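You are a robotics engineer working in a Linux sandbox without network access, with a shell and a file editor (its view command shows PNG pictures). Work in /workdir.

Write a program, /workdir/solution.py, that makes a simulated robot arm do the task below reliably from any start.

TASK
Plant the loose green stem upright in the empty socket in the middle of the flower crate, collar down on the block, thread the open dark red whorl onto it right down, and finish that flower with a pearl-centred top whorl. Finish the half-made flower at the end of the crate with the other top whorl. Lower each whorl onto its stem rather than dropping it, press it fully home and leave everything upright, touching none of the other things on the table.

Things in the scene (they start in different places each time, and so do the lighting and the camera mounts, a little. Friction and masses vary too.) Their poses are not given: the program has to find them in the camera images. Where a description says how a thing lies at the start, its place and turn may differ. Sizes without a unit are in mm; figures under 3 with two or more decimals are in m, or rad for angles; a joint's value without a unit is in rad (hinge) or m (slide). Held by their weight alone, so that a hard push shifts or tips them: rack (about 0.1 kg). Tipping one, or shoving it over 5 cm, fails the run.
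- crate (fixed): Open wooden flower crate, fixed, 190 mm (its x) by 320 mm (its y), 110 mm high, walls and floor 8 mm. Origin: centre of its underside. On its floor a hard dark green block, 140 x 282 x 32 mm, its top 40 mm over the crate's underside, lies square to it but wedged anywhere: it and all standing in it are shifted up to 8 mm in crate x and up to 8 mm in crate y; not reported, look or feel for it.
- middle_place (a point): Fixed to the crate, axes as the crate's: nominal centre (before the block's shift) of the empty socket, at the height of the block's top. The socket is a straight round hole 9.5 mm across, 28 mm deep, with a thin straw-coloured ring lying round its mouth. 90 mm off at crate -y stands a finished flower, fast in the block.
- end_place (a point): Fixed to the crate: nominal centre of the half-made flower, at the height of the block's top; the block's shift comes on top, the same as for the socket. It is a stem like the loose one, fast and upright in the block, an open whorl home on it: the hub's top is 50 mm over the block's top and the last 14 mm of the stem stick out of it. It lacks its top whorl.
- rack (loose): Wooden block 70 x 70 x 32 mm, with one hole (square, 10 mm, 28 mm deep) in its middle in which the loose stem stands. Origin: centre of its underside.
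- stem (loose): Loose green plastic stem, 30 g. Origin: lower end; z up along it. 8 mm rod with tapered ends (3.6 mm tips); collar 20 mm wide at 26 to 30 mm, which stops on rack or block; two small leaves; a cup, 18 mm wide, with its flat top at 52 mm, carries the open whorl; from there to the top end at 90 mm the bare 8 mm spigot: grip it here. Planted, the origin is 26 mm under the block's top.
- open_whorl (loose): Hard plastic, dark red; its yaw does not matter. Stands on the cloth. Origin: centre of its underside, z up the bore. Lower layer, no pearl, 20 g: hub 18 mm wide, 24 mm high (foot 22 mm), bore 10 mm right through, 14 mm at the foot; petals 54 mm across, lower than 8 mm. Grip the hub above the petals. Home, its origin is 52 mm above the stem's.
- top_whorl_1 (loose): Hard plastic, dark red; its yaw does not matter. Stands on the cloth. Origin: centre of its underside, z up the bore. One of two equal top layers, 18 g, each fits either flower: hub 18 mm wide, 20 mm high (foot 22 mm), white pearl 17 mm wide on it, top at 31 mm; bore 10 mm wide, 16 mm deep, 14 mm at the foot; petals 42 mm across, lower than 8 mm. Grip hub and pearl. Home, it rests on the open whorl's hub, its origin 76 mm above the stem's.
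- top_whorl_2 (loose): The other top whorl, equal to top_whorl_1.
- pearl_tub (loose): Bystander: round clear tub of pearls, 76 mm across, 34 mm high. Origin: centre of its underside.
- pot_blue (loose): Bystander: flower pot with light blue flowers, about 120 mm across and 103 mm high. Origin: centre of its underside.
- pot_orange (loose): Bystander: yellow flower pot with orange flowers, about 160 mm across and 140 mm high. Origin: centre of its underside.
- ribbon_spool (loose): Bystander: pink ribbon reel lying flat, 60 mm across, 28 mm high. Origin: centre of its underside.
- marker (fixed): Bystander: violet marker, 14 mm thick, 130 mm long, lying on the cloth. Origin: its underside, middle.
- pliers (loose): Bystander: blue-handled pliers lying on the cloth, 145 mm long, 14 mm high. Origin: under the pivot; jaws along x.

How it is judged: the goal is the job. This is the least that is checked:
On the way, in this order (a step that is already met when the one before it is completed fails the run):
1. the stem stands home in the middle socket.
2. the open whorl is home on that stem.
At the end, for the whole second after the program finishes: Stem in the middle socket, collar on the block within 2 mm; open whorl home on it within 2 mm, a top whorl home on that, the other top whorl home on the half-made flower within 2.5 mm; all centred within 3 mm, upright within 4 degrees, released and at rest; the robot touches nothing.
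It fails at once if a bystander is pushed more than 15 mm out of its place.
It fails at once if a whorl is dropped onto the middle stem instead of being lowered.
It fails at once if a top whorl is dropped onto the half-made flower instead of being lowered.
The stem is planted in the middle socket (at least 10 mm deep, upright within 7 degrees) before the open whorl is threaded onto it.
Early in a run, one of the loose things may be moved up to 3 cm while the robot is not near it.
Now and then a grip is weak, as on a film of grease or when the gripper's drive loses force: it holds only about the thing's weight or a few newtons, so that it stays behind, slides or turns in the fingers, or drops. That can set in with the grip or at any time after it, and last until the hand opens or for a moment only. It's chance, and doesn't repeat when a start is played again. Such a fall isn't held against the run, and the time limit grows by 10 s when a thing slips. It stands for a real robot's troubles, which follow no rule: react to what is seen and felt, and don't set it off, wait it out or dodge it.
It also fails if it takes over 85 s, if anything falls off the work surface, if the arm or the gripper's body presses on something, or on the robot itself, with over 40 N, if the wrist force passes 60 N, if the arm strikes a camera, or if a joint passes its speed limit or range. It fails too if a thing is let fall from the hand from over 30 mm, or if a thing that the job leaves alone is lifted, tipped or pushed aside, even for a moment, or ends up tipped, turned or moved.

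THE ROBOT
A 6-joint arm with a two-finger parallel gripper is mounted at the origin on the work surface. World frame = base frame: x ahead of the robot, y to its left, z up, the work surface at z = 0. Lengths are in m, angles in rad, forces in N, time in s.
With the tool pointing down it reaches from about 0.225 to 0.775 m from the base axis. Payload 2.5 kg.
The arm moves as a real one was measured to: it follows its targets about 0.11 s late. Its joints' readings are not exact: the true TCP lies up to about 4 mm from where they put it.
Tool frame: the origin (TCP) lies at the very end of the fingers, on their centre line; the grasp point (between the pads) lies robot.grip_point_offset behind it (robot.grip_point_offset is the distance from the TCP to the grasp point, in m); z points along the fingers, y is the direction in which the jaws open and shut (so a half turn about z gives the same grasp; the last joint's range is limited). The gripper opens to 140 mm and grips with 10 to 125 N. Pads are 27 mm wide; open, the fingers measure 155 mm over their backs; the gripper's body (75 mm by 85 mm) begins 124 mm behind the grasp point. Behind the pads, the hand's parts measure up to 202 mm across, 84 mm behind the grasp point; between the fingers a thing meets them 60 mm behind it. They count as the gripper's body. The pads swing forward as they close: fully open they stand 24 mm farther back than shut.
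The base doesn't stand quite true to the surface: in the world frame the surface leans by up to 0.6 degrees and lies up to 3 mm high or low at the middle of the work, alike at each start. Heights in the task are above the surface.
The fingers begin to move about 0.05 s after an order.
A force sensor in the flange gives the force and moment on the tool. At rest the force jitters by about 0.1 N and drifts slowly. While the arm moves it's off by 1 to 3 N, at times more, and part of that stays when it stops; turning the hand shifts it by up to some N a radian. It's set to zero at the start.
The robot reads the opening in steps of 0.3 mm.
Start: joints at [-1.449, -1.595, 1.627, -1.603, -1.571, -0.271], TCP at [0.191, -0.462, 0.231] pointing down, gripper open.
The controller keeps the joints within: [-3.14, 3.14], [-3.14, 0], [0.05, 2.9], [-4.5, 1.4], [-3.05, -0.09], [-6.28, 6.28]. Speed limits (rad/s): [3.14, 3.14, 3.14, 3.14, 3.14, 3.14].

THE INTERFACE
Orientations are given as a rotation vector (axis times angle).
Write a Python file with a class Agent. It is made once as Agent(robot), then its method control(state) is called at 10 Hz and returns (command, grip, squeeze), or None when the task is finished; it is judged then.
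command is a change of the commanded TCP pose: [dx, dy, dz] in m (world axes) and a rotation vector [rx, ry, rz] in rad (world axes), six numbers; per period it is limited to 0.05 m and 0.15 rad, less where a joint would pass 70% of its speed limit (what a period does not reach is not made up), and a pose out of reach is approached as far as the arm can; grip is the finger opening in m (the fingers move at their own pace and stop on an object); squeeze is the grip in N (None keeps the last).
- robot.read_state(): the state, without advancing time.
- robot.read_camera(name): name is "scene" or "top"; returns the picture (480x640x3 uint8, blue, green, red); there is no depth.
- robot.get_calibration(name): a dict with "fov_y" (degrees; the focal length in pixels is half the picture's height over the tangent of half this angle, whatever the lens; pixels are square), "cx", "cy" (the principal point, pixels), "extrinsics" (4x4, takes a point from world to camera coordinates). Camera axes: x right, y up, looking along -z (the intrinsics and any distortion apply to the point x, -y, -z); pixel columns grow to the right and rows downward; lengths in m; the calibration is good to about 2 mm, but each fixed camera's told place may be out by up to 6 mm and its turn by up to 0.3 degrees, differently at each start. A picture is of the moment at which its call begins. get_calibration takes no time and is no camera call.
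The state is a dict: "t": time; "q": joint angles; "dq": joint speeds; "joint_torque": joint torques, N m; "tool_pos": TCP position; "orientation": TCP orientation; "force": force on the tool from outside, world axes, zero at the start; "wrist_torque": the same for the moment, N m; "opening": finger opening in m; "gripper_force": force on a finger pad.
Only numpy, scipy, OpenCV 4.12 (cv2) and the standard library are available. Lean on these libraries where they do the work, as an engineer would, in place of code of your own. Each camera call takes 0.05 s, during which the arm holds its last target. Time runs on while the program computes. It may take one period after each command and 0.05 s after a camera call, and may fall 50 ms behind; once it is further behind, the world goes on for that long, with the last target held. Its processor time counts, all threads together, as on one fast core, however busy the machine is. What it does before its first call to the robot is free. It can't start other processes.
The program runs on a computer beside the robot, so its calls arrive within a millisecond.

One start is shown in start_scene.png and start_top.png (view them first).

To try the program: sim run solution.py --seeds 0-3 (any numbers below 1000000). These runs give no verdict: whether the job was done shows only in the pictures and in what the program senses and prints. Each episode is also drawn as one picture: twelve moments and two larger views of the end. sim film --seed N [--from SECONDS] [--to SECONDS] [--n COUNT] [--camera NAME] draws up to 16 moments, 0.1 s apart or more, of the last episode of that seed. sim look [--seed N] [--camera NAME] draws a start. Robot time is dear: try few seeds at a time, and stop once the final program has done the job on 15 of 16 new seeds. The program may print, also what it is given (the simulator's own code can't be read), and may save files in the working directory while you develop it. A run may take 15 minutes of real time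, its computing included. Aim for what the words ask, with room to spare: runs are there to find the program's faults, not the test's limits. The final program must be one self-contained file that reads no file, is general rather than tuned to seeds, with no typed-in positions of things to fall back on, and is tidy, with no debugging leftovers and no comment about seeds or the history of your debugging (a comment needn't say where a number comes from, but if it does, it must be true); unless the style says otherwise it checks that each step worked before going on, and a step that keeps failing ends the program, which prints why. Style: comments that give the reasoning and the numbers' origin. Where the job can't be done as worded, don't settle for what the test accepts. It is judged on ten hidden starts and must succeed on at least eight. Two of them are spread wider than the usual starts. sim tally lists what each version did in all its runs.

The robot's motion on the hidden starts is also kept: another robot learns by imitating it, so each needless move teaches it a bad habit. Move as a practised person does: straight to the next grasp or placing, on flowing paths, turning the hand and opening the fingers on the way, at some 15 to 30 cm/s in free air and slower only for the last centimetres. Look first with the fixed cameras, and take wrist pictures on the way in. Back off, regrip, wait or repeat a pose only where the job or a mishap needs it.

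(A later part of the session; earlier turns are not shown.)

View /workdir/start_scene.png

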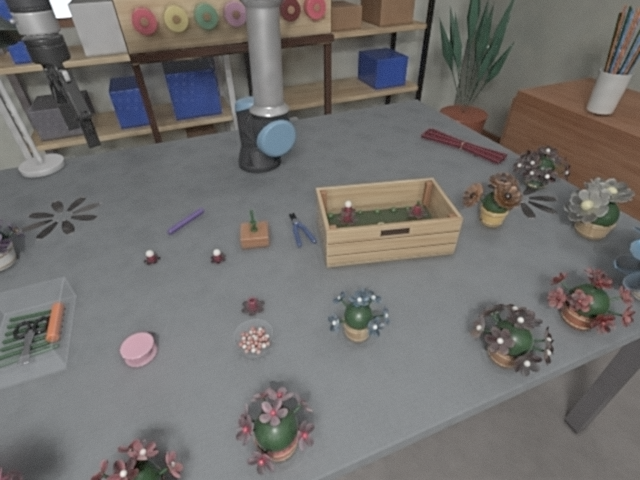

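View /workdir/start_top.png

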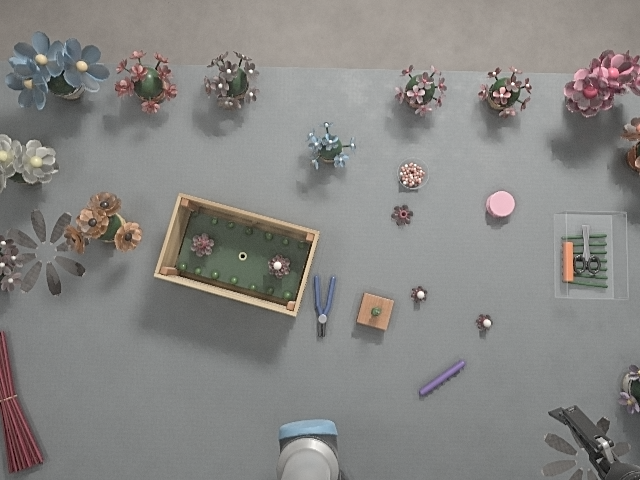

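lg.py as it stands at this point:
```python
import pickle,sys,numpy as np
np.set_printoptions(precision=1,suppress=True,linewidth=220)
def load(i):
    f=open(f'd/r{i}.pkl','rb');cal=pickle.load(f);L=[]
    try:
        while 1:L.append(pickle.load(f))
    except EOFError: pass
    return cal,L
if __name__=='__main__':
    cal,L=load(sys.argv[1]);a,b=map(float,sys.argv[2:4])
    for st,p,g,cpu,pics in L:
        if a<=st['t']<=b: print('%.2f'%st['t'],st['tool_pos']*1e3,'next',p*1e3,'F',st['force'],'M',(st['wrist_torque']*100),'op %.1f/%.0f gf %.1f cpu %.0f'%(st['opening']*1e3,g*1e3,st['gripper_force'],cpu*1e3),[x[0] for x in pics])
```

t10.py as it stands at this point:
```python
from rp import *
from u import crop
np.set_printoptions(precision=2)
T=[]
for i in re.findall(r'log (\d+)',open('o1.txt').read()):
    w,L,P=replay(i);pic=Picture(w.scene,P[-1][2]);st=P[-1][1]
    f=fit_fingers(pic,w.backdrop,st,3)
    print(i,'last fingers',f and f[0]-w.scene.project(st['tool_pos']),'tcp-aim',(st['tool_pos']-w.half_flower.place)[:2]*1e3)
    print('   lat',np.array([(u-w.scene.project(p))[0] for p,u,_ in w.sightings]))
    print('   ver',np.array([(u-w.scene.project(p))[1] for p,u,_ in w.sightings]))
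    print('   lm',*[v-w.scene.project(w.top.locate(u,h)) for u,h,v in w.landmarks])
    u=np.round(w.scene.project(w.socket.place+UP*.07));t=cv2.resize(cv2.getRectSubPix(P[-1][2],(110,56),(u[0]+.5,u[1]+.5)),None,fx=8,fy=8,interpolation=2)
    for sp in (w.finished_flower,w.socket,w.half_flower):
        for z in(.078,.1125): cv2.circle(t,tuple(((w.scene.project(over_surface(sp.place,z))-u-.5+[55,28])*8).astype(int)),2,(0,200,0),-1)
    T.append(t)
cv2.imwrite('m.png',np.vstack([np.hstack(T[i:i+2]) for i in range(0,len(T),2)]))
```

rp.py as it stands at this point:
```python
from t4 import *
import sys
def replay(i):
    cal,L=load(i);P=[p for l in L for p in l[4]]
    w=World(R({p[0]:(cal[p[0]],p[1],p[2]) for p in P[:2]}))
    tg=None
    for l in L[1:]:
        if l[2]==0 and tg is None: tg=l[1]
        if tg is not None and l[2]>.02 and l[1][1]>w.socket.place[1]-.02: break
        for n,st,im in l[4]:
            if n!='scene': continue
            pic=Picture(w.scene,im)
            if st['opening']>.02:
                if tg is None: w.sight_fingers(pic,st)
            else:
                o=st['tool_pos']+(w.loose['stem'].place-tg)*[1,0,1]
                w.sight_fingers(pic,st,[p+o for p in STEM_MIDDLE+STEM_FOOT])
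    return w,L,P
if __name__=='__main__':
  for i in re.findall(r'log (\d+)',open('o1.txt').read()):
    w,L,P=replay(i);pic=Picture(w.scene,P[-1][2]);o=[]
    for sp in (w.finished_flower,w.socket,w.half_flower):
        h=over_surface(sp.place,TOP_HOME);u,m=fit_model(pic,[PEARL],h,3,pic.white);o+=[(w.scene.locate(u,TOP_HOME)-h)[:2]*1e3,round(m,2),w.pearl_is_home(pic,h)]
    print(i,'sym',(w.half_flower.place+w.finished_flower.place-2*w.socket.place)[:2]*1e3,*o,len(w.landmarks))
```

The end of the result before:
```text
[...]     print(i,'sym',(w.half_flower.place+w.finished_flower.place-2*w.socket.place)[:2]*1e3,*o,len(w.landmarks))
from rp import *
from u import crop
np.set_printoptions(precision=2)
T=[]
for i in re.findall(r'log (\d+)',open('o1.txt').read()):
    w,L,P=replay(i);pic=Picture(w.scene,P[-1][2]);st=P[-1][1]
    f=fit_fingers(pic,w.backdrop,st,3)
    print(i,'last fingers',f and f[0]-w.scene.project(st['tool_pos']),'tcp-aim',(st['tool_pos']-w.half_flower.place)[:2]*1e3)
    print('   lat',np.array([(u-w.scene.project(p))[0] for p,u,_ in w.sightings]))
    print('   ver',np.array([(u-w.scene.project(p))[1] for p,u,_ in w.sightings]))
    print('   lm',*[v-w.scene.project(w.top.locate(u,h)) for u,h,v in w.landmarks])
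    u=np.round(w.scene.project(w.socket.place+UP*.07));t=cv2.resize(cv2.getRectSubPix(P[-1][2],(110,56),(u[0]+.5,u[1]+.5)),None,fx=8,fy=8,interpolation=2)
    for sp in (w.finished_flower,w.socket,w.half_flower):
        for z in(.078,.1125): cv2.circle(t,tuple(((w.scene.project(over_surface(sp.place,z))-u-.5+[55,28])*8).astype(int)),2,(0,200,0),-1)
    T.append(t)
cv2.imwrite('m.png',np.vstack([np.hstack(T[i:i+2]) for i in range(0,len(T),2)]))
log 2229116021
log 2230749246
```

```bash
cd /workdir && ls -t o*.txt | head; ls -t d | head -12; for f in $(ls -t o*.txt | head -3); do echo == $f; cat $f | cut -c1-150; done
```

```text
o1.txt
o.txt
r2231310629.pkl
r2230749246.pkl
r2230806505.pkl
r2230636940.pkl
r2229116021.pkl
r2229113860.pkl
r2229127521.pkl
r2229112995.pkl
r2225832.pkl
r2223223.pkl
r2223245.pkl
r2218725.pkl
== o1.txt
log 2229116021
log 2230749246
== o.txt
seed 100: ran (38.14 s, 0.24 s of it while the program computed)
  peaks (forces smoothed over 0.04 s; joint_speed as a share of its limit): {'wrist_N': 21.58, 'joint_speed': 0.23}
  printed:
    log 2229116021
      press 7.2 [-0.   0.3 24.7] [ 0.2  0.6 10.1] slide 0.0 yaw -90
      press 8.3 [-0.2 -0.  24.9] [-0.5  0.1 11.3] slide 0.0 yaw -90
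      press 9.4 [-0.1  0.2 24.7] [-0.2  1.  10.1] slide 0.0 yaw -90
      press 10.5 [-0.3  0.  24.8] [-0.9  0.1 11.6] slide 0.0 yaw -90
      press 11.6 [-0.3  0.3 24.8] [-0.1  0.6 11.2] slide 0.0 yaw -90
      press 13.5 [-2.5 -0.5 -0.6] [-4.8 -1.2 15.8] slide 0.0 yaw -90
    13.5 s, stem: pressed home, -0.6 mm from the expected height
      moved top whorl 2 top [-19.2   7.7   0.1]
      press 21.2 [-0.1 -0.3 -0.2] [-0.6 -4.  12.3] slide 0.0 yaw -90
    21.2 s, open whorl: pressed home, -0.2 mm from the expected height
      press 28.1 [-0.1 -0.1  0.2] [-0.3 -1.5  6. ] slide 0.0 yaw -90
    28.1 s, top whorl 1: pressed home, +0.2 mm from the expected height
      press 36.0 [ 0.2 -0.9  7.8] [-0.6 -1.   8.6] slide 0.0 yaw -90
    36.0 s, top whorl 2: pressed home, +7.8 mm from the expected height
    n 28 3 end 36.8
seed 101: ran (30.2 s, 0.15 s of it while the program computed)
  peaks (forces smoothed over 0.04 s; joint_speed as a share of its limit): {'wrist_N': 13.57, 'joint_speed': 0.22}
  printed:
    log 2229113860
      press 7.8 [-0.5  0.1  0.2] [-1.7  1.   7.2] slide 0.0 yaw -90
    7.8 s, stem: pressed home, +0.2 mm from the expected height
      moved open whorl top [-23.6 -16.4   0.2]
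      press 15.2 [ 0.  -0.1 -0.1] [-1.8 -0.2 13.1] slide 0.0 yaw -90
    15.2 s, open whorl: pressed home, -0.1 mm from the expected height
      press 21.2 [-0.1  0.1 -0.3] [-1.6  0.8  8.9] slide 0.0 yaw -90
    21.2 s, top whorl 1: pressed home, -0.3 mm from the expected height
      press 28.1 [-0.1 -0.  -0.1] [-3.3 -0.6 12.8] slide 0.0 yaw -90
    28.1 s, top whorl 2: pressed home, -0.1 mm from the expected height
    n 25 4 end 28.9
seed 102: ran (31.04 s, 0.19 s of it while the program computed)
  peaks (forces smoothed over 0.04 s; joint_speed as a share of its limit): {'wrist_N': 16.22, 'joint_speed': 0.29}
  printed:
    log 2229127521
      press 7.7 [-0.  -0.1 -0.3] [-3.4 -1.2 14.1] slide 0.0 yaw -90
    7.7 s, stem: pressed home, -0.3 mm from the expected height
      moved open whorl top [-21.1  -4.4   0.1]
      press 15.4 [-0.1  0.  -0.2] [-2.7 -0.2 13.4] slide 0.0 yaw -60
    15.4 s, open whorl: pressed home, -0.2 mm from the expected height
      press 21.4 [-0.1 -0.1 -0.4] [-2.   0.1 10.5] slide 0.0 yaw -90
    21.4 s, top whorl 1: pressed home, -0.4 mm from the expected height
      press 28.9 [-0.3 -0.  -0.2] [-3.6 -1.1 13.3] slide 0.0 yaw -90
    28.9 s, top whorl 2: pressed home, -0.2 mm from the expected height
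    n 27 3 end 29.7
seed 103: ran (29.44 s, 0.19 s of it while the program computed)
  peaks (forces smoothed over 0.04 s; joint_speed as a share of its limit): {'wrist_N': 17.07, 'joint_speed': 0.23}
  printed:
    log 2229112995
      press 7.5 [0.  0.  0.2] [-1.4  1.1  8.1] slide 0.0 yaw -90
    7.5 s, stem: pressed home, +0.2 mm from the expected height
      moved top whorl 1 top [16.2 21.2 -0.1]
      press 15.1 [0.  0.  0.3] [-0.1 -0.4  6.6] slide 0.0 yaw -90
    15.1 s, open whorl: pressed home, +0.3 mm from the expected height
      press 21.1 [-0.  -0.  -0.3] [-0.4  0.  10.3] slide 0.0 yaw -90
    21.1 s, top whorl 1: pressed home, -0.3 mm from the expected height
      press 27.3 [ 1.1  0.1 -0.2] [-4.2 -0.3 14.6] slide 0.0 yaw -90
    27.3 s, top whorl 2: pressed home, -0.2 mm from the expected height
    n 21 4 end 28.1
seed 104: ran (32.65 s, 0.05 s of it while the program computed)
  peaks (forces smoothed over 0.04 s; joint_speed as a share of its limit): {'wrist_N': 15.37, 'joint_speed': 0.21}
  printed:
    log 2230636940
    3.4 s, stem: the grip went weak
      press 9.2 [-0.1  0.4  0. ] [-1.3 -0.7  7.3] slide 0.0 yaw -90
    9.2 s, stem: pressed home, +0.0 mm from the expected height
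      moved top whorl 1 top [ -7.4 -20.8   0.1]
      press 16.7 [-0.  -0.1 -0.2] [-2.5 -0.4 13.2] slide 0.0 yaw -90
    16.7 s, open whorl: pressed home, -0.2 mm from the expected height
      press 24.1 [ 0.3 -0.3  0.2] [-0.4 -0.9  6.4] slide 0.0 yaw -90
    24.1 s, top whorl 1: pressed home, +0.2 mm from the expected height
      press 30.5 [ 0.4  0.2 -0.3] [-2.2 -0.1 12.7] slide 0.0 yaw -90
    30.5 s, top whorl 2: pressed home, -0.3 mm from the expected height
    n 25 3 end 31.3
seed 105: ran (32.63 s, 0.18 s of it while the program computed)
  peaks (forces smoothed over 0.04 s; joint_speed as a share of its limit): {'wrist_N': 14.1, 'joint_speed': 0.4}
  printed:
    log 2230749246
      press 7.9 [-0.6 -0.3  0.1] [-2.5 -0.8  7.4] slide 0.0 yaw -90
    7.9 s, stem: pressed home, +0.1 mm from the expected height
      moved top whorl 1 top [ -3.6 -16.3   0.1]
      press 15.8 [-0.3  0.1 -0.1] [-3.5  0.8 13.1] slide 0.0 yaw -30
    15.8 s, open whorl: pressed home, -0.1 mm from the expected height
      press 22.6 [-0.1 -0.1  4.6] [-0.8 -0.2  9.6] slide 0.0 yaw -90
    22.6 s, top whorl 1: pressed home, +4.6 mm from the expected height
      press 30.5 [0.9 0.3 0.3] [-1.  -1.1  6.9] slide 0.0 yaw -90
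    30.5 s, top whorl 2: pressed home, +0.3 mm from the expected height
    n 26 4 end 31.3
seed 106: ran (31.77 s, 0.23 s of it while the program computed)
  peaks (forces smoothed over 0.04 s; joint_speed as a share of its limit): {'wrist_N': 18.05, 'joint_speed': 0.21}
  printed:
    log 2230806505
      press 7.7 [-0.   0.3 -0.2] [-4.2  1.3 16.4] slide 0.0 yaw -90
    7.7 s, stem: pressed home, -0.2 mm from the expected height
      moved top whorl 2 top [  5.9 -23.6   0. ]
      press 14.7 [-0.1 -0.  -0.3] [-2.   0.  13.3] slide 0.0 yaw -90
    14.7 s, open whorl: pressed home, -0.3 mm from the expected height
      press 21.7 [-0.1  0.1 -0.2] [-1.9  0.4 12.1] slide 0.0 yaw -90
    21.7 s, top whorl 1: pressed home, -0.2 mm from the expected height
      press 29.6 [0.2 0.1 0.3] [-1.7  0.1  7.8] slide 0.0 yaw -90
    29.6 s, top whorl 2: pressed home, +0.3 mm from the expected height
    n 26 3 end 30.4
seed 107: ran (31.11 s, 0.16 s of it while the program computed)
  peaks (forces smoothed over 0.04 s; joint_speed as a share of its limit): {'wrist_N': 17.29, 'joint_speed': 0.21}
  printed:
    log 2231310629
      press 7.6 [-0.5  0.7 -0.2] [-5.2 -0.1 14.8] slide 0.0 yaw -90
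    7.6 s, stem: pressed home, -0.2 mm from the expected height
      moved open whorl top [  1.8 -21.    0. ]
      press 15.6 [0.  0.1 0.3] [-1.5 -0.   6.3] slide 0.0 yaw -90
    15.6 s, open whorl: pressed home, +0.3 mm from the expected height
      press 22.4 [0.  0.  0.2] [-0.2  0.7  6.6] slide 0.0 yaw -90
    22.4 s, top whorl 1: pressed home, +0.2 mm from the expected height
      press 29.0 [-0.1  0.   0.2] [-1.1  0.8  6.2] slide 0.0 yaw -90
    29.0 s, top whorl 2: pressed home, +0.2 mm from the expected height
    n 23 4 end 29.8
seed 100 drawn, picture: /workdir/pics/film_67_100.png
seed 101 drawn, picture: /workdir/pics/film_67_101.png
seed 102 drawn, picture: /workdir/pics/film_67_102.png
seed 103 drawn, picture: /workdir/pics/film_67_103.png
seed 104 drawn, picture: /workdir/pics/film_67_104.png
seed 105 drawn, picture: /workdir/pics/film_67_105.png
seed 106 drawn, picture: /workdir/pics/film_67_106.png
seed 107 drawn, picture: /workdir/pics/film_67_107.png
8 run
```

```bash
cd /workdir && python lg.py 2229116021 34.2 36.4; python lg.py 2229116021 12.0 13.7; python lg.py 2229112995 26 27.5; python lg.py 2230749246 21.3 22.8;python lg.py 2230749246 29.3 30.6; python t10.py; cat t4.py | head -40
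```

```text
34.29 [525.6 218.5 158. ] next [523.9 271.1 155.4] F [1.7 3.3 0.1] M [ 1.7 -1.3  0.2] op 15.9/0 gf 19.8 cpu 0 []
34.39 [524.9 246.3 157.5] next [523.5 286.6 149.3] F [1.7 2.2 0.3] M [ 8.8 -0.2 -0.1] op 15.9/0 gf 19.8 cpu 0 []
34.49 [524.3 269.1 154.8] next [523.4 291.8 138.5] F [1.  2.6 0.9] M [13.2  0.6  0.4] op 15.9/0 gf 19.8 cpu 0 []
34.59 [523.8 284.2 148.4] next [523.4 291.8 126. ] F [1.8 3.8 1.6] M [17.9  0.7 -0.7] op 15.9/0 gf 19.8 cpu 0 []
34.69 [523.5 290.5 138.2] next [523.4 291.8 119.6] F [0.2 3.4 0.5] M [12.2  0.7 -0.7] op 15.9/0 gf 19.8 cpu 1 []
34.79 [523.3 291.7 127.2] next [523.4 291.8 117.6] F [ 1.9  0.9 -0.9] M [1.8 0.1 0.5] op 15.9/0 gf 19.8 cpu 1 []
34.89 [523.2 291.8 120.6] next [523.4 291.8 115.6] F [ 1.2  1.4 -0.5] M [-0.1 -0.1  0.8] op 15.9/0 gf 19.8 cpu 0 []
34.99 [523.4 291.8 117.7] next [523.4 291.8 113.6] F [1.7 1.9 0. ] M [-0.8 -1.   0.7] op 15.9/0 gf 19.8 cpu 0 []
35.09 [523.4 291.8 115.6] next [523.4 291.8 111.6] F [1.8 1.9 0.7] M [ 1.7 -0.3 -0.3] op 15.9/0 gf 19.8 cpu 0 []
35.19 [523.5 291.7 113.7] next [523.5 291.7 109.6] F [2.3 1.1 1.3] M [-33.4 -17.7  -0.3] op 15.9/0 gf 19.9 cpu 0 []
35.29 [523.7 291.4 111.9] next [523.6 291.2 108.6] F [ 2.6 -1.4  3.6] M [-126.4  -31.8   -0.8] op 15.9/0 gf 20.0 cpu 1 []
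35.39 [523.7 291.2 109.9] next [523.7 291.  107.6] F [2.5 0.2 5. ] M [-92.2 -19.   -0.9] op 15.9/0 gf 20.2 cpu 0 []
35.49 [524.1 291.1 109.3] next [523.7 291.  109.8] F [ 0.2  0.7 11.9] M [-65.2  53.1  -2.5] op 15.9/0 gf 20.7 cpu 0 []
35.59 [524.1 291.  109.2] next [523.7 291.  109.8] F [0.7 1.5 8. ] M [-36.1  28.4  -0.5] op 15.9/0 gf 20.4 cpu 0 []
35.69 [523.9 290.9 109.8] next [523.7 291.  109.8] F [2.3 2.3 1.8] M [-31.5 -19.2  -0.6] op 15.9/0 gf 20.0 cpu 0 []
35.79 [523.9 290.9 110. ] next [523.7 291.  108.8] F [2.2 2.1 1.5] M [-28.2 -25.2   0.3] op 15.9/0 gf 20.0 cpu 0 []
35.89 [523.9 290.9 109.9] next [523.7 291.  107.8] F [2.  1.8 3.6] M [-33.4 -12.6  -0.5] op 15.9/0 gf 20.1 cpu 0 []
35.99 [524.1 290.9 109.4] next [523.7 291.  109.4] F [1.1 1.2 9.1] M [-48.1  24.   -1.3] op 15.9/38 gf 20.5 cpu 0 []
36.09 [523.8 290.9 108.8] next [523.7 291.  112. ] F [1.1 2.3 0.2] M [-0.1  3.1  0.5] op 25.8/38 gf 0.0 cpu 0 []
36.19 [523.6 290.9 109.6] next [523.7 291.  119.8] F [1.6 1.3 0.3] M [ 0.3 -0.2  0.2] op 38.0/38 gf 0.0 cpu 0 []
36.29 [523.5 290.9 112.9] next [523.7 291.  132.7] F [ 1.3  1.5 -0.4] M [-0.1 -0.2  0.4] op 38.0/38 gf 0.0 cpu 1 []
36.39 [523.5 290.9 120.6] next [523.7 291.  145.6] F [ 1.1  1.6 -0.4] M [ 0.1  0.2 -0.4] op 38.0/38 gf 0.0 cpu 0 []
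12.09 [508.  202.4  97.7] next [508.  202.4  93.8] F [ 1.4  1.4 -0.2] M [-0.6 -0.5 -0.4] op 6.4/0 gf 21.3 cpu 0 []
12.19 [507.9 202.4  95.8] next [507.9 202.4  91.8] F [0.1 0.6 1.8] M [-24.2  53.3  -0.2] op 6.4/0 gf 21.5 cpu 0 []
12.29 [507.7 202.3  93.8] next [507.5 202.4  90.8] F [-1.9  0.7  4.2] M [-56.3 121.7  -0. ] op 6.4/0 gf 21.8 cpu 0 []
12.39 [507.4 202.2  91.8] next [507.1 202.3  89.8] F [-1.7 -0.   1.8] M [-70.2 128.1  -0.6] op 6.4/0 gf 21.6 cpu 2 []
12.49 [507.  202.1  90.6] next [506.7 202.2  88.8] F [-1.5  0.5  1.2] M [-70.6 112.7  -0.7] op 6.4/0 gf 21.6 cpu 0 []
12.59 [506.7 202.   89.6] next [506.4 202.2  87.8] F [-1.2  0.7  1.3] M [-62.8  94.5  -0.7] op 6.4/0 gf 21.6 cpu 0 []
12.69 [506.5 202.   88.6] next [506.3 202.2  83.8] F [-0.2  1.   0.9] M [-56.5  76.8  -0.8] op 6.4/0 gf 21.6 cpu 0 []
12.79 [506.3 202.   87.1] next [506.2 202.2  79.8] F [-0.4  0.7  0.8] M [-58.6  72.9   0.5] op 6.4/0 gf 21.5 cpu 0 []
12.89 [506.1 202.   83.6] next [506.1 202.2  75.8] F [-0.4  0.9  0.3] M [-58.6  67.3   0.5] op 6.4/0 gf 21.5 cpu 1 []
12.99 [506.  202.   79.7] next [506.  202.1  73.8] F [-0.1 -0.1  1. ] M [-60.   65.5   0.2] op 6.4/0 gf 21.5 cpu 2 []
13.09 [505.8 201.9  76.1] next [505.8 202.   72.8] F [-0.6 -0.2  1.3] M [-58.2  59.5  -1.1] op 6.4/0 gf 21.5 cpu 0 []
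13.19 [505.7 201.9  73.9] next [505.7 202.   71.8] F [-0.1  0.3  1. ] M [-53.   51.5  -0.8] op 6.4/0 gf 21.5 cpu 1 []
13.29 [505.6 201.8  72.7] next [505.6 201.9  70.8] F [-0.2  0.3  0.6] M [-47.9  44.4  -1.2] op 6.4/0 gf 21.5 cpu 0 []
13.39 [505.5 201.8  71.7] next [505.4 201.9  69.8] F [-0.4  0.4  0.9] M [-42.7  38.9  -0.8] op 6.4/0 gf 21.5 cpu 0 []
13.49 [505.8 201.8  71.3] next [505.4 201.9  71.3] F [-3.6 -0.3 16.6] M [-71.  172.9  -1.2] op 6.4/28 gf 22.8 cpu 0 []
13.59 [505.6 201.9  70.8] next [505.4 201.9  74.7] F [ 1.3  1.6 -0.4] M [ 0.9  1.3 -0.6] op 16.3/38 gf 0.0 cpu 103 ['top']
26.09 [560.1 118.2 120.8] next [560.3 118.3 115.8] F [-1.5  1.7 -1.4] M [ 6.3  5.7 -0.8] op 15.6/0 gf 20.3 cpu 2 []
26.19 [560.2 118.3 117.9] next [560.3 118.3 113.8] F [-1.   1.9  0.4] M [5.2 5.2 0.1] op 15.6/0 gf 20.3 cpu 2 []
26.29 [560.3 118.3 115.9] next [560.3 118.3 111.8] F [-0.1  2.2 -0.4] M [8.1 3.4 0.7] op 15.6/0 gf 20.3 cpu 2 []
26.39 [560.3 118.3 113.8] next [560.3 118.3 109.8] F [-0.7  2.1 -0.4] M [ 6.3  3.3 -0.1] op 15.6/0 gf 20.3 cpu 0 []
26.49 [560.4 118.3 111.9] next [560.3 118.3 107.8] F [0.2 2.  0.4] M [  5.2 -24.1   0.2] op 15.6/0 gf 20.4 cpu 0 []
26.59 [560.4 118.3 110. ] next [560.3 118.3 106.8] F [-1.5  1.3  5.3] M [ 2.7 27.1 -0.9] op 15.6/0 gf 20.7 cpu 0 []
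26.69 [560.7 118.3 108.3] next [560.7 118.4 105.8] F [ 2.1  2.9 -0.5] M [  24.  -105.9   -0.1] op 15.6/0 gf 20.4 cpu 0 []
26.79 [560.9 118.3 107.2] next [561.  118.4 103.8] F [1.3 1.9 0.4] M [  8.4 -98.7  -1.3] op 15.6/0 gf 20.4 cpu 1 []
26.89 [561.1 118.4 105.9] next [561.3 118.3 102.8] F [1.8 1.7 0.1] M [  8.6 -72.3  -1.7] op 15.6/0 gf 20.4 cpu 1 []
26.99 [561.3 118.4 104.2] next [561.4 118.3 101.8] F [0.5 2.  0.2] M [  9.7 -52.8  -0.7] op 15.6/0 gf 20.4 cpu 1 []
27.09 [561.4 118.3 103. ] next [561.4 118.4 100.8] F [ 0.3  2.6 -0.4] M [  9.6 -26.4   1.1] op 15.6/0 gf 20.4 cpu 0 []
27.19 [561.5 118.3 102. ] next [561.4 118.4  99.8] F [-1.7  2.3  4.9] M [ 8.1 36.9  1.5] op 15.6/0 gf 20.7 cpu 0 []
27.29 [561.8 118.3 101.6] next [561.4 118.4 101.6] F [-5.1  1.8 15. ] M [  3.3 149.3   0.3] op 15.6/38 gf 21.5 cpu 0 []
27.39 [561.6 118.4 101.1] next [561.4 118.4 104.7] F [-0.8  2.1 -1.7] M [8.  9.6 0.1] op 25.8/38 gf 0.0 cpu 2 []
27.49 [561.3 118.4 101.9] next [561.4 118.4 113.7] F [-0.8  2.2 -0.7] M [9.1 4.6 0.4] op 38.0/38 gf 0.0 cpu 0 []
21.33 [657.9  66.1 126.9] next [658.   66.2 117.5] F [-2.1 -0.4 -0.6] M [  2.8  -6.4 -10. ] op 14.9/0 gf 21.7 cpu 0 []
21.43 [657.8  66.2 120.3] next [658.   66.2 115.5] F [-2.6 -0.3  0.2] M [-0.1 -8.  -8.2] op 14.9/0 gf 21.7 cpu 1 []
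21.53 [658.   66.2 117.5] next [658.   66.1 113.5] F [-3.5 -1.7  1.2] M [  1.3 -10.7 -12.2] op 14.9/0 gf 21.7 cpu 0 []
21.63 [658.   66.1 115.5] next [658.   66.1 111.5] F [-2.7 -1.2  0.6] M [  2.1  -7.7 -11.4] op 14.9/0 gf 21.7 cpu 0 []
21.73 [658.   66.1 113.5] next [658.   66.1 109.5] F [-2.5 -1.1 -0. ] M [ 0.7 -7.2 -8.1] op 14.9/0 gf 21.7 cpu 1 []
21.83 [658.   66.1 111.5] next [658.   66.1 107.5] F [-2.8 -1.4  0.4] M [  1.4  -6.5 -10.5] op 14.9/0 gf 21.7 cpu 0 []
21.93 [658.   66.1 109.5] next [658.   66.1 105.5] F [-2.6 -1.5 -0.1] M [  0.4  -6.3 -10.4] op 14.9/0 gf 21.7 cpu 0 []
22.03 [658.   66.1 107.5] next [658.   66.  103.5] F [-2.4 -1.7  0.3] M [  2.2  -6.1 -10.3] op 14.9/0 gf 21.7 cpu 0 []
22.13 [658.3  66.  105.9] next [658.   66.  106.4] F [-3.5 -1.5 11.1] M [  6.5  22.3 -10.6] op 14.9/0 gf 22.6 cpu 0 []
22.23 [658.6  66.  105.7] next [658.   66.  106.4] F [-3.  -0.7 10.7] M [ 3.9 26.4 -8.7] op 14.9/0 gf 22.7 cpu 0 []
22.33 [658.2  66.  106.4] next [658.   66.  106.4] F [-2.3 -1.3  2.5] M [ 2.3  3.2 -9.7] op 14.9/0 gf 21.9 cpu 1 []
22.43 [658.1  66.  106.6] next [658.   66.  105.4] F [-2.4 -1.1  2. ] M [ 2.6 -1.  -9. ] op 14.9/0 gf 21.9 cpu 0 []
22.53 [658.1  66.  106.4] next [658.   66.  104.4] F [-2.7 -0.9  3.5] M [ 3.7  3.6 -7.8] op 14.9/0 gf 22.0 cpu 0 []
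22.63 [658.3  66.  106. ] next [658.  66. 106.] F [-3.4 -0.6  9. ] M [ 3.9 19.7 -6.7] op 14.9/38 gf 22.4 cpu 0 []
22.73 [658.2  66.  105.5] next [658.   66.  109.5] F [-2.7 -1.1 -0.4] M [ 1.3 -3.2 -9.8] op 25.1/38 gf 0.0 cpu 114 ['top']
29.38 [655.7 155.2 120.1] next [656.  155.2 115.3] F [-2.  -1.6 -0.9] M [  2.7  -3.4 -10.8] op 15.6/0 gf 20.3 cpu 2 []
29.48 [655.9 155.2 117.3] next [656.  155.2 113.3] F [-3.1 -1.2  0.3] M [  2.   -8.2 -12.2] op 15.6/0 gf 20.3 cpu 0 []
29.58 [656.  155.2 115.2] next [656.  155.2 111.3] F [-2.6 -0.7  0.8] M [-0.9 -7.3 -9.6] op 15.6/0 gf 20.3 cpu 2 []
29.68 [656.  155.2 113.2] next [656.  155.2 109.3] F [-2.6 -1.1 -0.1] M [ 0.2 -8.1 -9.2] op 15.6/0 gf 20.3 cpu 3 []
29.78 [656.1 155.2 111.3] next [656.1 155.2 107.3] F [-2.6 -0.4 -0.1] M [  1.4 -11.5  -9.3] op 15.6/0 gf 20.3 cpu 0 []
29.88 [656.1 155.2 109.5] next [656.1 155.2 105.3] F [-2.2 -1.   1.5] M [ 11.8 -30.9 -10.4] op 15.6/0 gf 20.3 cpu 0 []
29.98 [656.4 155.3 107.5] next [656.4 155.3 104.3] F [-0.9 -0.5  0.8] M [ 25.  -82.2  -8.9] op 15.6/0 gf 20.3 cpu 0 []
30.08 [656.5 155.3 105.7] next [656.8 155.4 103.3] F [-0.8 -0.1  0.4] M [ 22.5 -76.3  -7. ] op 15.6/0 gf 20.3 cpu 0 []
30.18 [656.6 155.3 104.4] next [656.9 155.4 102.3] F [-2.  -1.   0.1] M [  7.9 -42.7  -9.5] op 15.6/0 gf 20.3 cpu 0 []
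30.28 [656.8 155.4 103.3] next [656.9 155.4 101.3] F [-3.2 -1.4 -0.2] M [  3.3 -12.9 -11.9] op 15.6/0 gf 20.3 cpu 0 []
30.38 [656.8 155.4 102.2] next [656.9 155.4 100.3] F [-2.7 -1.7 -0.3] M [  3.8  -4.8 -11.7] op 15.6/0 gf 20.3 cpu 0 []
30.48 [657.  155.5 101.6] next [656.9 155.4 101.6] F [-4.4 -2.3  6.6] M [ -0.3  48.8 -13.7] op 15.6/38 gf 20.8 cpu 0 []
30.58 [657.  155.5 101.1] next [656.9 155.4 104.6] F [-2.5 -1.8 -0.4] M [  2.1  -3.2 -11.6] op 25.4/38 gf 0.0 cpu 2 []
2229116021 last fingers [1.4  0.08] tcp-aim [-3.22 -2.23]
   lat [ 0.08 -0.03 -0.02 -0.05 -0.14 -0.05  0.38  0.22 -0.07 -0.07  0.14 -0.09 -0.28 -0.38 -0.29 -0.16 -0.24 -0.41 -0.26 -0.21 -0.06  0.09  0.41  0.57  0.84]
   ver [-0.07 -0.1  -0.03  0.08  0.05 -0.05  0.13  0.06 -0.11 -0.37  0.5   0.72  0.95  0.73  0.77  0.44  0.52  0.28  0.15  0.14 -0.05 -0.23 -0.36 -0.55 -1.11]
   lm [ 0.05 -0.12] [-0.06  0.05] [0.05 0.05]
2230749246 last fingers [0.94 0.15] tcp-aim [-0.35 -0.63]
   lat [ 0.17  0.1   0.04  0.01 -0.19 -0.26 -0.29 -0.19  0.06  0.35  0.2  -0.77 -0.23 -0.22 -0.15 -0.03 -0.09 -0.05  0.05  0.25  0.37  0.6 ]
   ver [-0.01  0.07 -0.02  0.    0.05  0.03  0.07 -0.01 -0.17 -0.07 -0.14  0.33  0.12  0.58  0.23  0.11 -0.14 -0.01 -0.07  0.06 -0.11 -0.23]
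   lm [-0.17 -0.16] [0.05 0.15] [ 0.22 -0.26] [-0.12  0.23]
from solution import *
import pickle,glob,time,re
from lg import load
class R:
    def __init__(s,d): s.d=d
    def get_calibration(s,n): return s.d[n][0]
    def read_state(s): return s.d['top'][1]
    def read_camera(s,n): return s.d[n][2]
np.set_printoptions(precision=1,suppress=True,linewidth=220)
if __name__=='__main__':
  for f in sorted(glob.glob('S/*')):
    t=time.time()
    try: w=World(R(pickle.load(open(f,'rb'))))
    except Failure as e: print(f,e);continue
    t=time.time()-t
    o=[]
    for n,sp in list(w.loose.items()):
        p=sp.place;o.append(round(np.degrees(w.jaw_direction(p+UP*(.058 if n=='stem' else .012),.038)[0])));o.append(round(1e3*w.jaw_direction(p+UP*(.058 if n=="stem" else .012),.038)[1]))
        s=w.find(n,w.backdrop,p,.04,sp.height)
        o.append(None if s is None else (s.place-p)[:2]*1e3)
    print(round(t,2),len(w.landmarks),*o,w.pearl_is_home(w.backdrop,w.finished_flower.place),w.free_place()*100)
  for i in '2202928 2202875 2202946 2202939 2204360 2204396'.split():
    cal,L=load(i);P=[p for l in L for p in l[4]]
    w=World(R({p[0]:(cal[p[0]],p[1],p[2]) for p in P[:2]}));w.overview=Picture(w.top,P[-2][2])
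    ly=w.find_lying_stem();print(i,ly and (w.top.project(ly[0]),np.degrees(ly[1]).round()),w.is_home('stem',None),w.is_home('open whorl',over_surface(w.socket.place,OPEN_HOME)),w.find_fallen('stem',w.start) is not None)
    w.loose={}
    for f in (w.open_whorls,w.top_whorls): print('    ',[(s.pixel-[190,150])*2.5 for s in f(w.overview,in_reach)])
    if ly: print('    stem foot',(w.top.project(ly[0])-[190,150])*2.5)
```

```bash
cd /workdir && cat > t12.py <<'E'
from rp import *
np.set_printoptions(precision=2)
i=sys.argv[1]
w,L,P=replay(i)
print(load(i)[0]['scene'].keys(), w.scene.eye, w.top.eye)
print('fit',w.fit, 'socket',w.socket.place*1e3)
for p,u,W in w.sightings: print(p*1e3,u,u-w.scene.project(p),1/np.diag(W))
print('later open fingers')
for n,st,im in P[20:]:
    if n=='scene' and st['opening']>.02:
        f=fit_fingers(Picture(w.scene,im),w.backdrop,st,3)
        if f: print(round(st['t'],1),st['tool_pos']*1e3,f[0],f[0]-w.scene.project(st['tool_pos']),np.sqrt(np.diag(f[1])))
print([ (w.top.locate(u,h)*1e3,v) for u,h,v in w.landmarks])
E
python t12.py 2229116021; python t12.py 2230749246; cat u.py
```

```text
dict_keys(['fov_y', 'cx', 'cy', 'extrinsics']) [ 1.23 -0.23  0.61] [0.5  0.01 1.22]
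fit [ 1.35 -0.15 -0.49  0.25  1.37  0.33  0.29 -0.96  0.82 -0.78  0.25 -1.18] socket [505.47 205.49  39.93]
[ 241.29 -392.7   215.94] [112.3  157.07] [ 0.08 -0.07] [0.22 0.21]
[ 258.39 -368.15  210.73] [123.43 160.1 ] [-0.03 -0.1 ] [0.21 0.22]
[ 276.04 -340.81  205.56] [135.96 163.13] [-0.02 -0.03] [0.21 0.22]
[ 309.88 -292.89  195.04] [158.25 169.51] [-0.05  0.08] [0.21 0.22]
[ 326.61 -269.43  189.25] [169.26 172.83] [-0.14  0.05] [0.21 0.23]
[ 343.04 -246.08  182.42] [180.55 176.46] [-0.05 -0.05] [0.21 0.25]
[ 359.45 -223.04  174.16] [192.22 180.91] [0.38 0.13] [0.21 0.24]
[ 375.38 -200.68  164.09] [203.14 185.75] [0.22 0.06] [0.21 0.24]
[ 390.3  -179.45  151.29] [213.6  191.35] [-0.07 -0.11] [0.2  0.22]
[ 404.14 -160.24  134.65] [223.64 198.14] [-0.07 -0.37] [0.21 0.23]
[ 421.22 -134.08  120.8 ] [236.69 205.09] [0.14 0.5 ] [0.61 0.66]
[ 424.39 -121.88  149.77] [240.03 194.71] [-0.09  0.72] [0.6  0.62]
[ 429.36 -102.01  170.87] [247.31 186.61] [-0.28  0.95] [0.6  0.62]
[435.6  -77.02 185.49] [257.43 180.14] [-0.38  0.73] [0.61 0.62]
[442.42 -49.54 194.76] [269.19 175.8 ] [-0.29  0.77] [0.61 0.63]
[449.46 -20.99 200.31] [281.65 172.45] [-0.16  0.44] [0.6  0.62]
[456.59   8.   203.07] [294.18 170.56] [-0.24  0.52] [0.61 0.63]
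[463.74  37.11 203.95] [306.64 169.08] [-0.41  0.28] [0.6  0.62]
[470.93  66.21 204.02] [319.39 168.02] [-0.26  0.15] [0.6  0.62]
[478.22  95.23 204.03] [331.93 167.14] [-0.21  0.14] [0.6  0.62]
[485.49 124.11 204.04] [344.44 166.09] [-0.06 -0.05] [0.6  0.62]
[492.43 151.6  203.52] [356.28 165.3 ] [ 0.09 -0.23] [0.6  0.62]
[498.16 173.77 199.36] [365.91 166.12] [ 0.41 -0.36] [0.6  0.61]
[502.37 189.78 186.59] [372.47 170.29] [ 0.57 -0.55] [0.6  0.61]
[505.12 200.24 164.84] [376.42 177.42] [ 0.84 -1.11] [0.6  0.62]
later open fingers
14.1 [505.49 201.19 122.81] [376.32 193.96] [1.6  0.64] [0.03 0.05]
14.3 [504.1  196.15 143.07] [375.16 186.75] [1.89 0.33] [0.02 0.05]
15.6 [ 413.41 -145.19  153.43] [231.72 192.46] [2.35 0.05] [0.03 0.07]
21.8 [504.06 203.66 127.92] [377.14 191.72] [1.66 0.6 ] [0.03 0.05]
23.3 [ 549.23 -156.42  153.03] [238.36 222.56] [ 2.42 -1.01] [0.04 0.08]
28.7 [503.   203.01 131.37] [376.87 190.34] [1.72 0.57] [0.03 0.06]
30.4 [ 531.11 -247.56  149.47] [194.05 229.15] [ 2.6  -0.67] [0.04 0.1 ]
36.8 [523.81 291.   155.42] [412.46 178.57] [1.4  0.08] [0.03 0.04]
[(array([ 568.35, -302.  ,    0.81]), array([182.63, 298.28])), (array([ 560.68, -405.32,    1.1 ]), array([132.86, 309.  ])), (array([486.26, 118.19,  90.24]), array([341.34, 207.22]))]
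dict_keys(['fov_y', 'cx', 'cy', 'extrinsics']) [ 1.21 -0.23  0.63] [0.48 0.03 1.19]
fit [-1.29  0.91  0.32 -0.84 -0.46  0.1  -0.26 -0.59 -0.51  0.65  0.57 -2.14] socket [659.31  66.8   39.45]
[ 272.   -427.92  216.89] [102.92 155.77] [ 0.17 -0.01] [0.21 0.21]
[ 300.68 -415.92  211.83] [108.4 162.4] [0.1  0.07] [0.21 0.21]
[ 325.67 -406.17  207.36] [113.01 168.28] [ 0.04 -0.02] [0.21 0.22]
[ 352.53 -394.79  202.57] [118.58 174.84] [0.01 0.  ] [0.21 0.22]
[ 406.79 -371.54  192.77] [130.39 188.78] [-0.19  0.05] [0.21 0.22]
[ 433.73 -360.    187.1 ] [136.7  196.33] [-0.26  0.03] [0.21 0.23]
[ 460.47 -348.28  180.41] [143.49 204.5 ] [-0.29  0.07] [0.21 0.25]
[ 486.93 -336.76  172.41] [150.69 213.26] [-0.19 -0.01] [0.22 0.26]
[ 512.81 -325.6   162.63] [158.28 222.78] [ 0.06 -0.17] [0.21 0.26]
[ 537.77 -315.05  150.32] [166.09 233.57] [ 0.35 -0.07] [0.21 0.26]
[ 560.46 -305.49  134.27] [173.48 245.23] [ 0.2  -0.14] [0.21 0.26]
[ 609.81 -181.75  198.85] [233.32 221.15] [-0.77  0.33] [0.61 0.65]
[ 615.51 -153.3   202.28] [248.99 218.08] [-0.23  0.12] [0.6  0.63]
[ 621.18 -124.5   203.73] [264.35 216.49] [-0.22  0.58] [0.6  0.62]
[626.85 -95.77 203.97] [279.67 214.62] [-0.15  0.23] [0.6  0.62]
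[632.55 -67.08 203.99] [294.88 213.09] [-0.03  0.11] [0.6  0.62]
[638.29 -38.5  203.99] [309.74 211.48] [-0.09 -0.14] [0.6  0.62]
[644.04 -10.16 203.99] [324.44 210.28] [-0.05 -0.01] [0.6  0.61]
[649.51  16.34 203.32] [338.14 209.3 ] [ 0.05 -0.07] [0.6  0.61]
[653.85  37.19 198.16] [348.85 210.64] [0.25 0.06] [0.6  0.61]
[657.07  52.24 184.48] [356.18 215.42] [ 0.37 -0.11] [0.6  0.62]
[659.04  62.02 162.21] [360.52 223.66] [ 0.6  -0.23] [0.6  0.62]
later open fingers
8.6 [659.07  65.77 122.86] [361.36 238.72] [1.05 0.38] [0.03 0.08]
8.7 [656.87  61.09 143.12] [359.66 230.92] [1.19 0.23] [0.03 0.07]
10.2 [ 498.26 -286.45  152.3 ] [179.64 218.93] [ 1.02 -0.16] [0.04 0.04]
16.5 [657.49  65.01 127.19] [360.27 236.88] [0.47 0.48] [0.03 0.06]
16.6 [654.97  58.79 145.85] [357.66 229.37] [ 0.5  -0.01] [0.03 0.05]
17.8 [ 546.82 -216.07  155.27] [216.31 224.11] [1.19 0.11] [0.04 0.08]
23.2 [656.87  63.71 134.86] [360.42 233.74] [1.07 0.22] [0.03 0.08]
25.0 [ 444.87 -373.63  143.35] [137.49 217.21] [1.1  0.25] [0.05 0.1 ]
31.3 [657.04 155.46 155.35] [400.25 216.83] [0.94 0.15] [0.03 0.06]
[(array([ 499.32, -330.3 ,    1.25]), array([174.28, 274.76])), (array([ 392.2 , -482.84,    2.18]), array([106.63, 260.94])), (array([660.38, -22.99,  89.66]), array([321.37, 259.92])), (array([659.31,  66.8 ,  39.45]), array([358.17, 267.11]))]
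import pickle,cv2,numpy as np
def proj(c,p):
    q=c['extrinsics']@np.r_[p,1];f=240/np.tan(np.radians(c['fov_y']/2));return np.array([c['cx']+f*q[0]/-q[2],c['cy']+f*q[1]/q[2]])
def crop(im,u,n=40,k=8): return cv2.resize(cv2.getRectSubPix(im,(n,n),(float(round(u[0])+.5),float(round(u[1])+.5))),None,fx=k,fy=k,interpolation=cv2.INTER_CUBIC)
```

```bash
cd /workdir && cat > t13.py <<'E'
from rp import *
import os
np.set_printoptions(precision=2)
ids=[os.path.basename(f)[1:-4] for f in sorted(glob.glob('d/r*.pkl'),key=os.path.getmtime)[-40:]]
out={}
for i in ids:
  try:
    w,L,P=replay(i)
  except Exception as e: print(i,'skip',repr(e)[:50]);continue
  T=np.array([l[0]['t'] for l in L]);X=np.array([l[0]['tool_pos'] for l in L]);V=np.gradient(X,T,axis=0)
  rows=[];tg=None;first=True
  for k,l in enumerate(L[1:],1):
    if l[2]==0 and tg is None: tg=l[1]
    if tg is not None and l[2]>.02 and l[1][1]>w.socket.place[1]-.02: first=False
    for n,st,im in l[4]:
      if n!='scene' or np.linalg.norm(st['tool_pos']-w.start)<.06: continue
      pic=Picture(w.scene,im);held=()
      if st['opening']<.02:
        if not first: continue
        o=st['tool_pos']+(w.loose['stem'].place-tg)*[1,0,1];held=[p+o for p in STEM_MIDDLE+STEM_FOOT]
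      f=fit_fingers(pic,w.backdrop,st,3,held)
      if f: rows.append(dict(t=st['t'],p=st['tool_pos'],u=f[0],C=f[1],held=bool(len(held)),first=first,v=np.array([np.interp(st['t'],T,V[:,j]) for j in range(3)]),q=st['q'],dq=st['dq'],k=k))
  out[i]=dict(rows=rows,lm=w.landmarks,cal=load(i)[0],sock=w.socket[1:],half=w.half_flower[1:],L=[(l[0],l[1],l[2]) for l in L],stem=w.loose['stem'][1:],bright=np.median(P[1][2]))
  print(i,len(rows),len(L))
pickle.dump(out,open('sight.pkl','wb'))
E
python t13.py
```

```text
2194683 23 265
2194685 28 297
2194735 31 329
2194682 22 316
2201578 12 62
2201569 17 68
2202875 13 174
2202946 17 163
2202928 20 193
2202939 22 180
2204360 11 175
2204396 21 193
2211788 22 254
2211776 28 285
2211764 29 288
2211756 27 281
2213367 26 277
2213396 28 286
2213259 31 267
2213638 33 311
2218719 19 95
2218720 32 348
2218722 30 641
2218725 28 852
2223245 17 277
2223223 27 360
2225832 skip UnpicklingError('could not find MARK')
2229112995 26 259
2229127521 32 275
2229113860 30 266
2229116021 33 345
2230636940 31 292
2230806505 31 282
2230749246 31 289
2231310629 28 276
```

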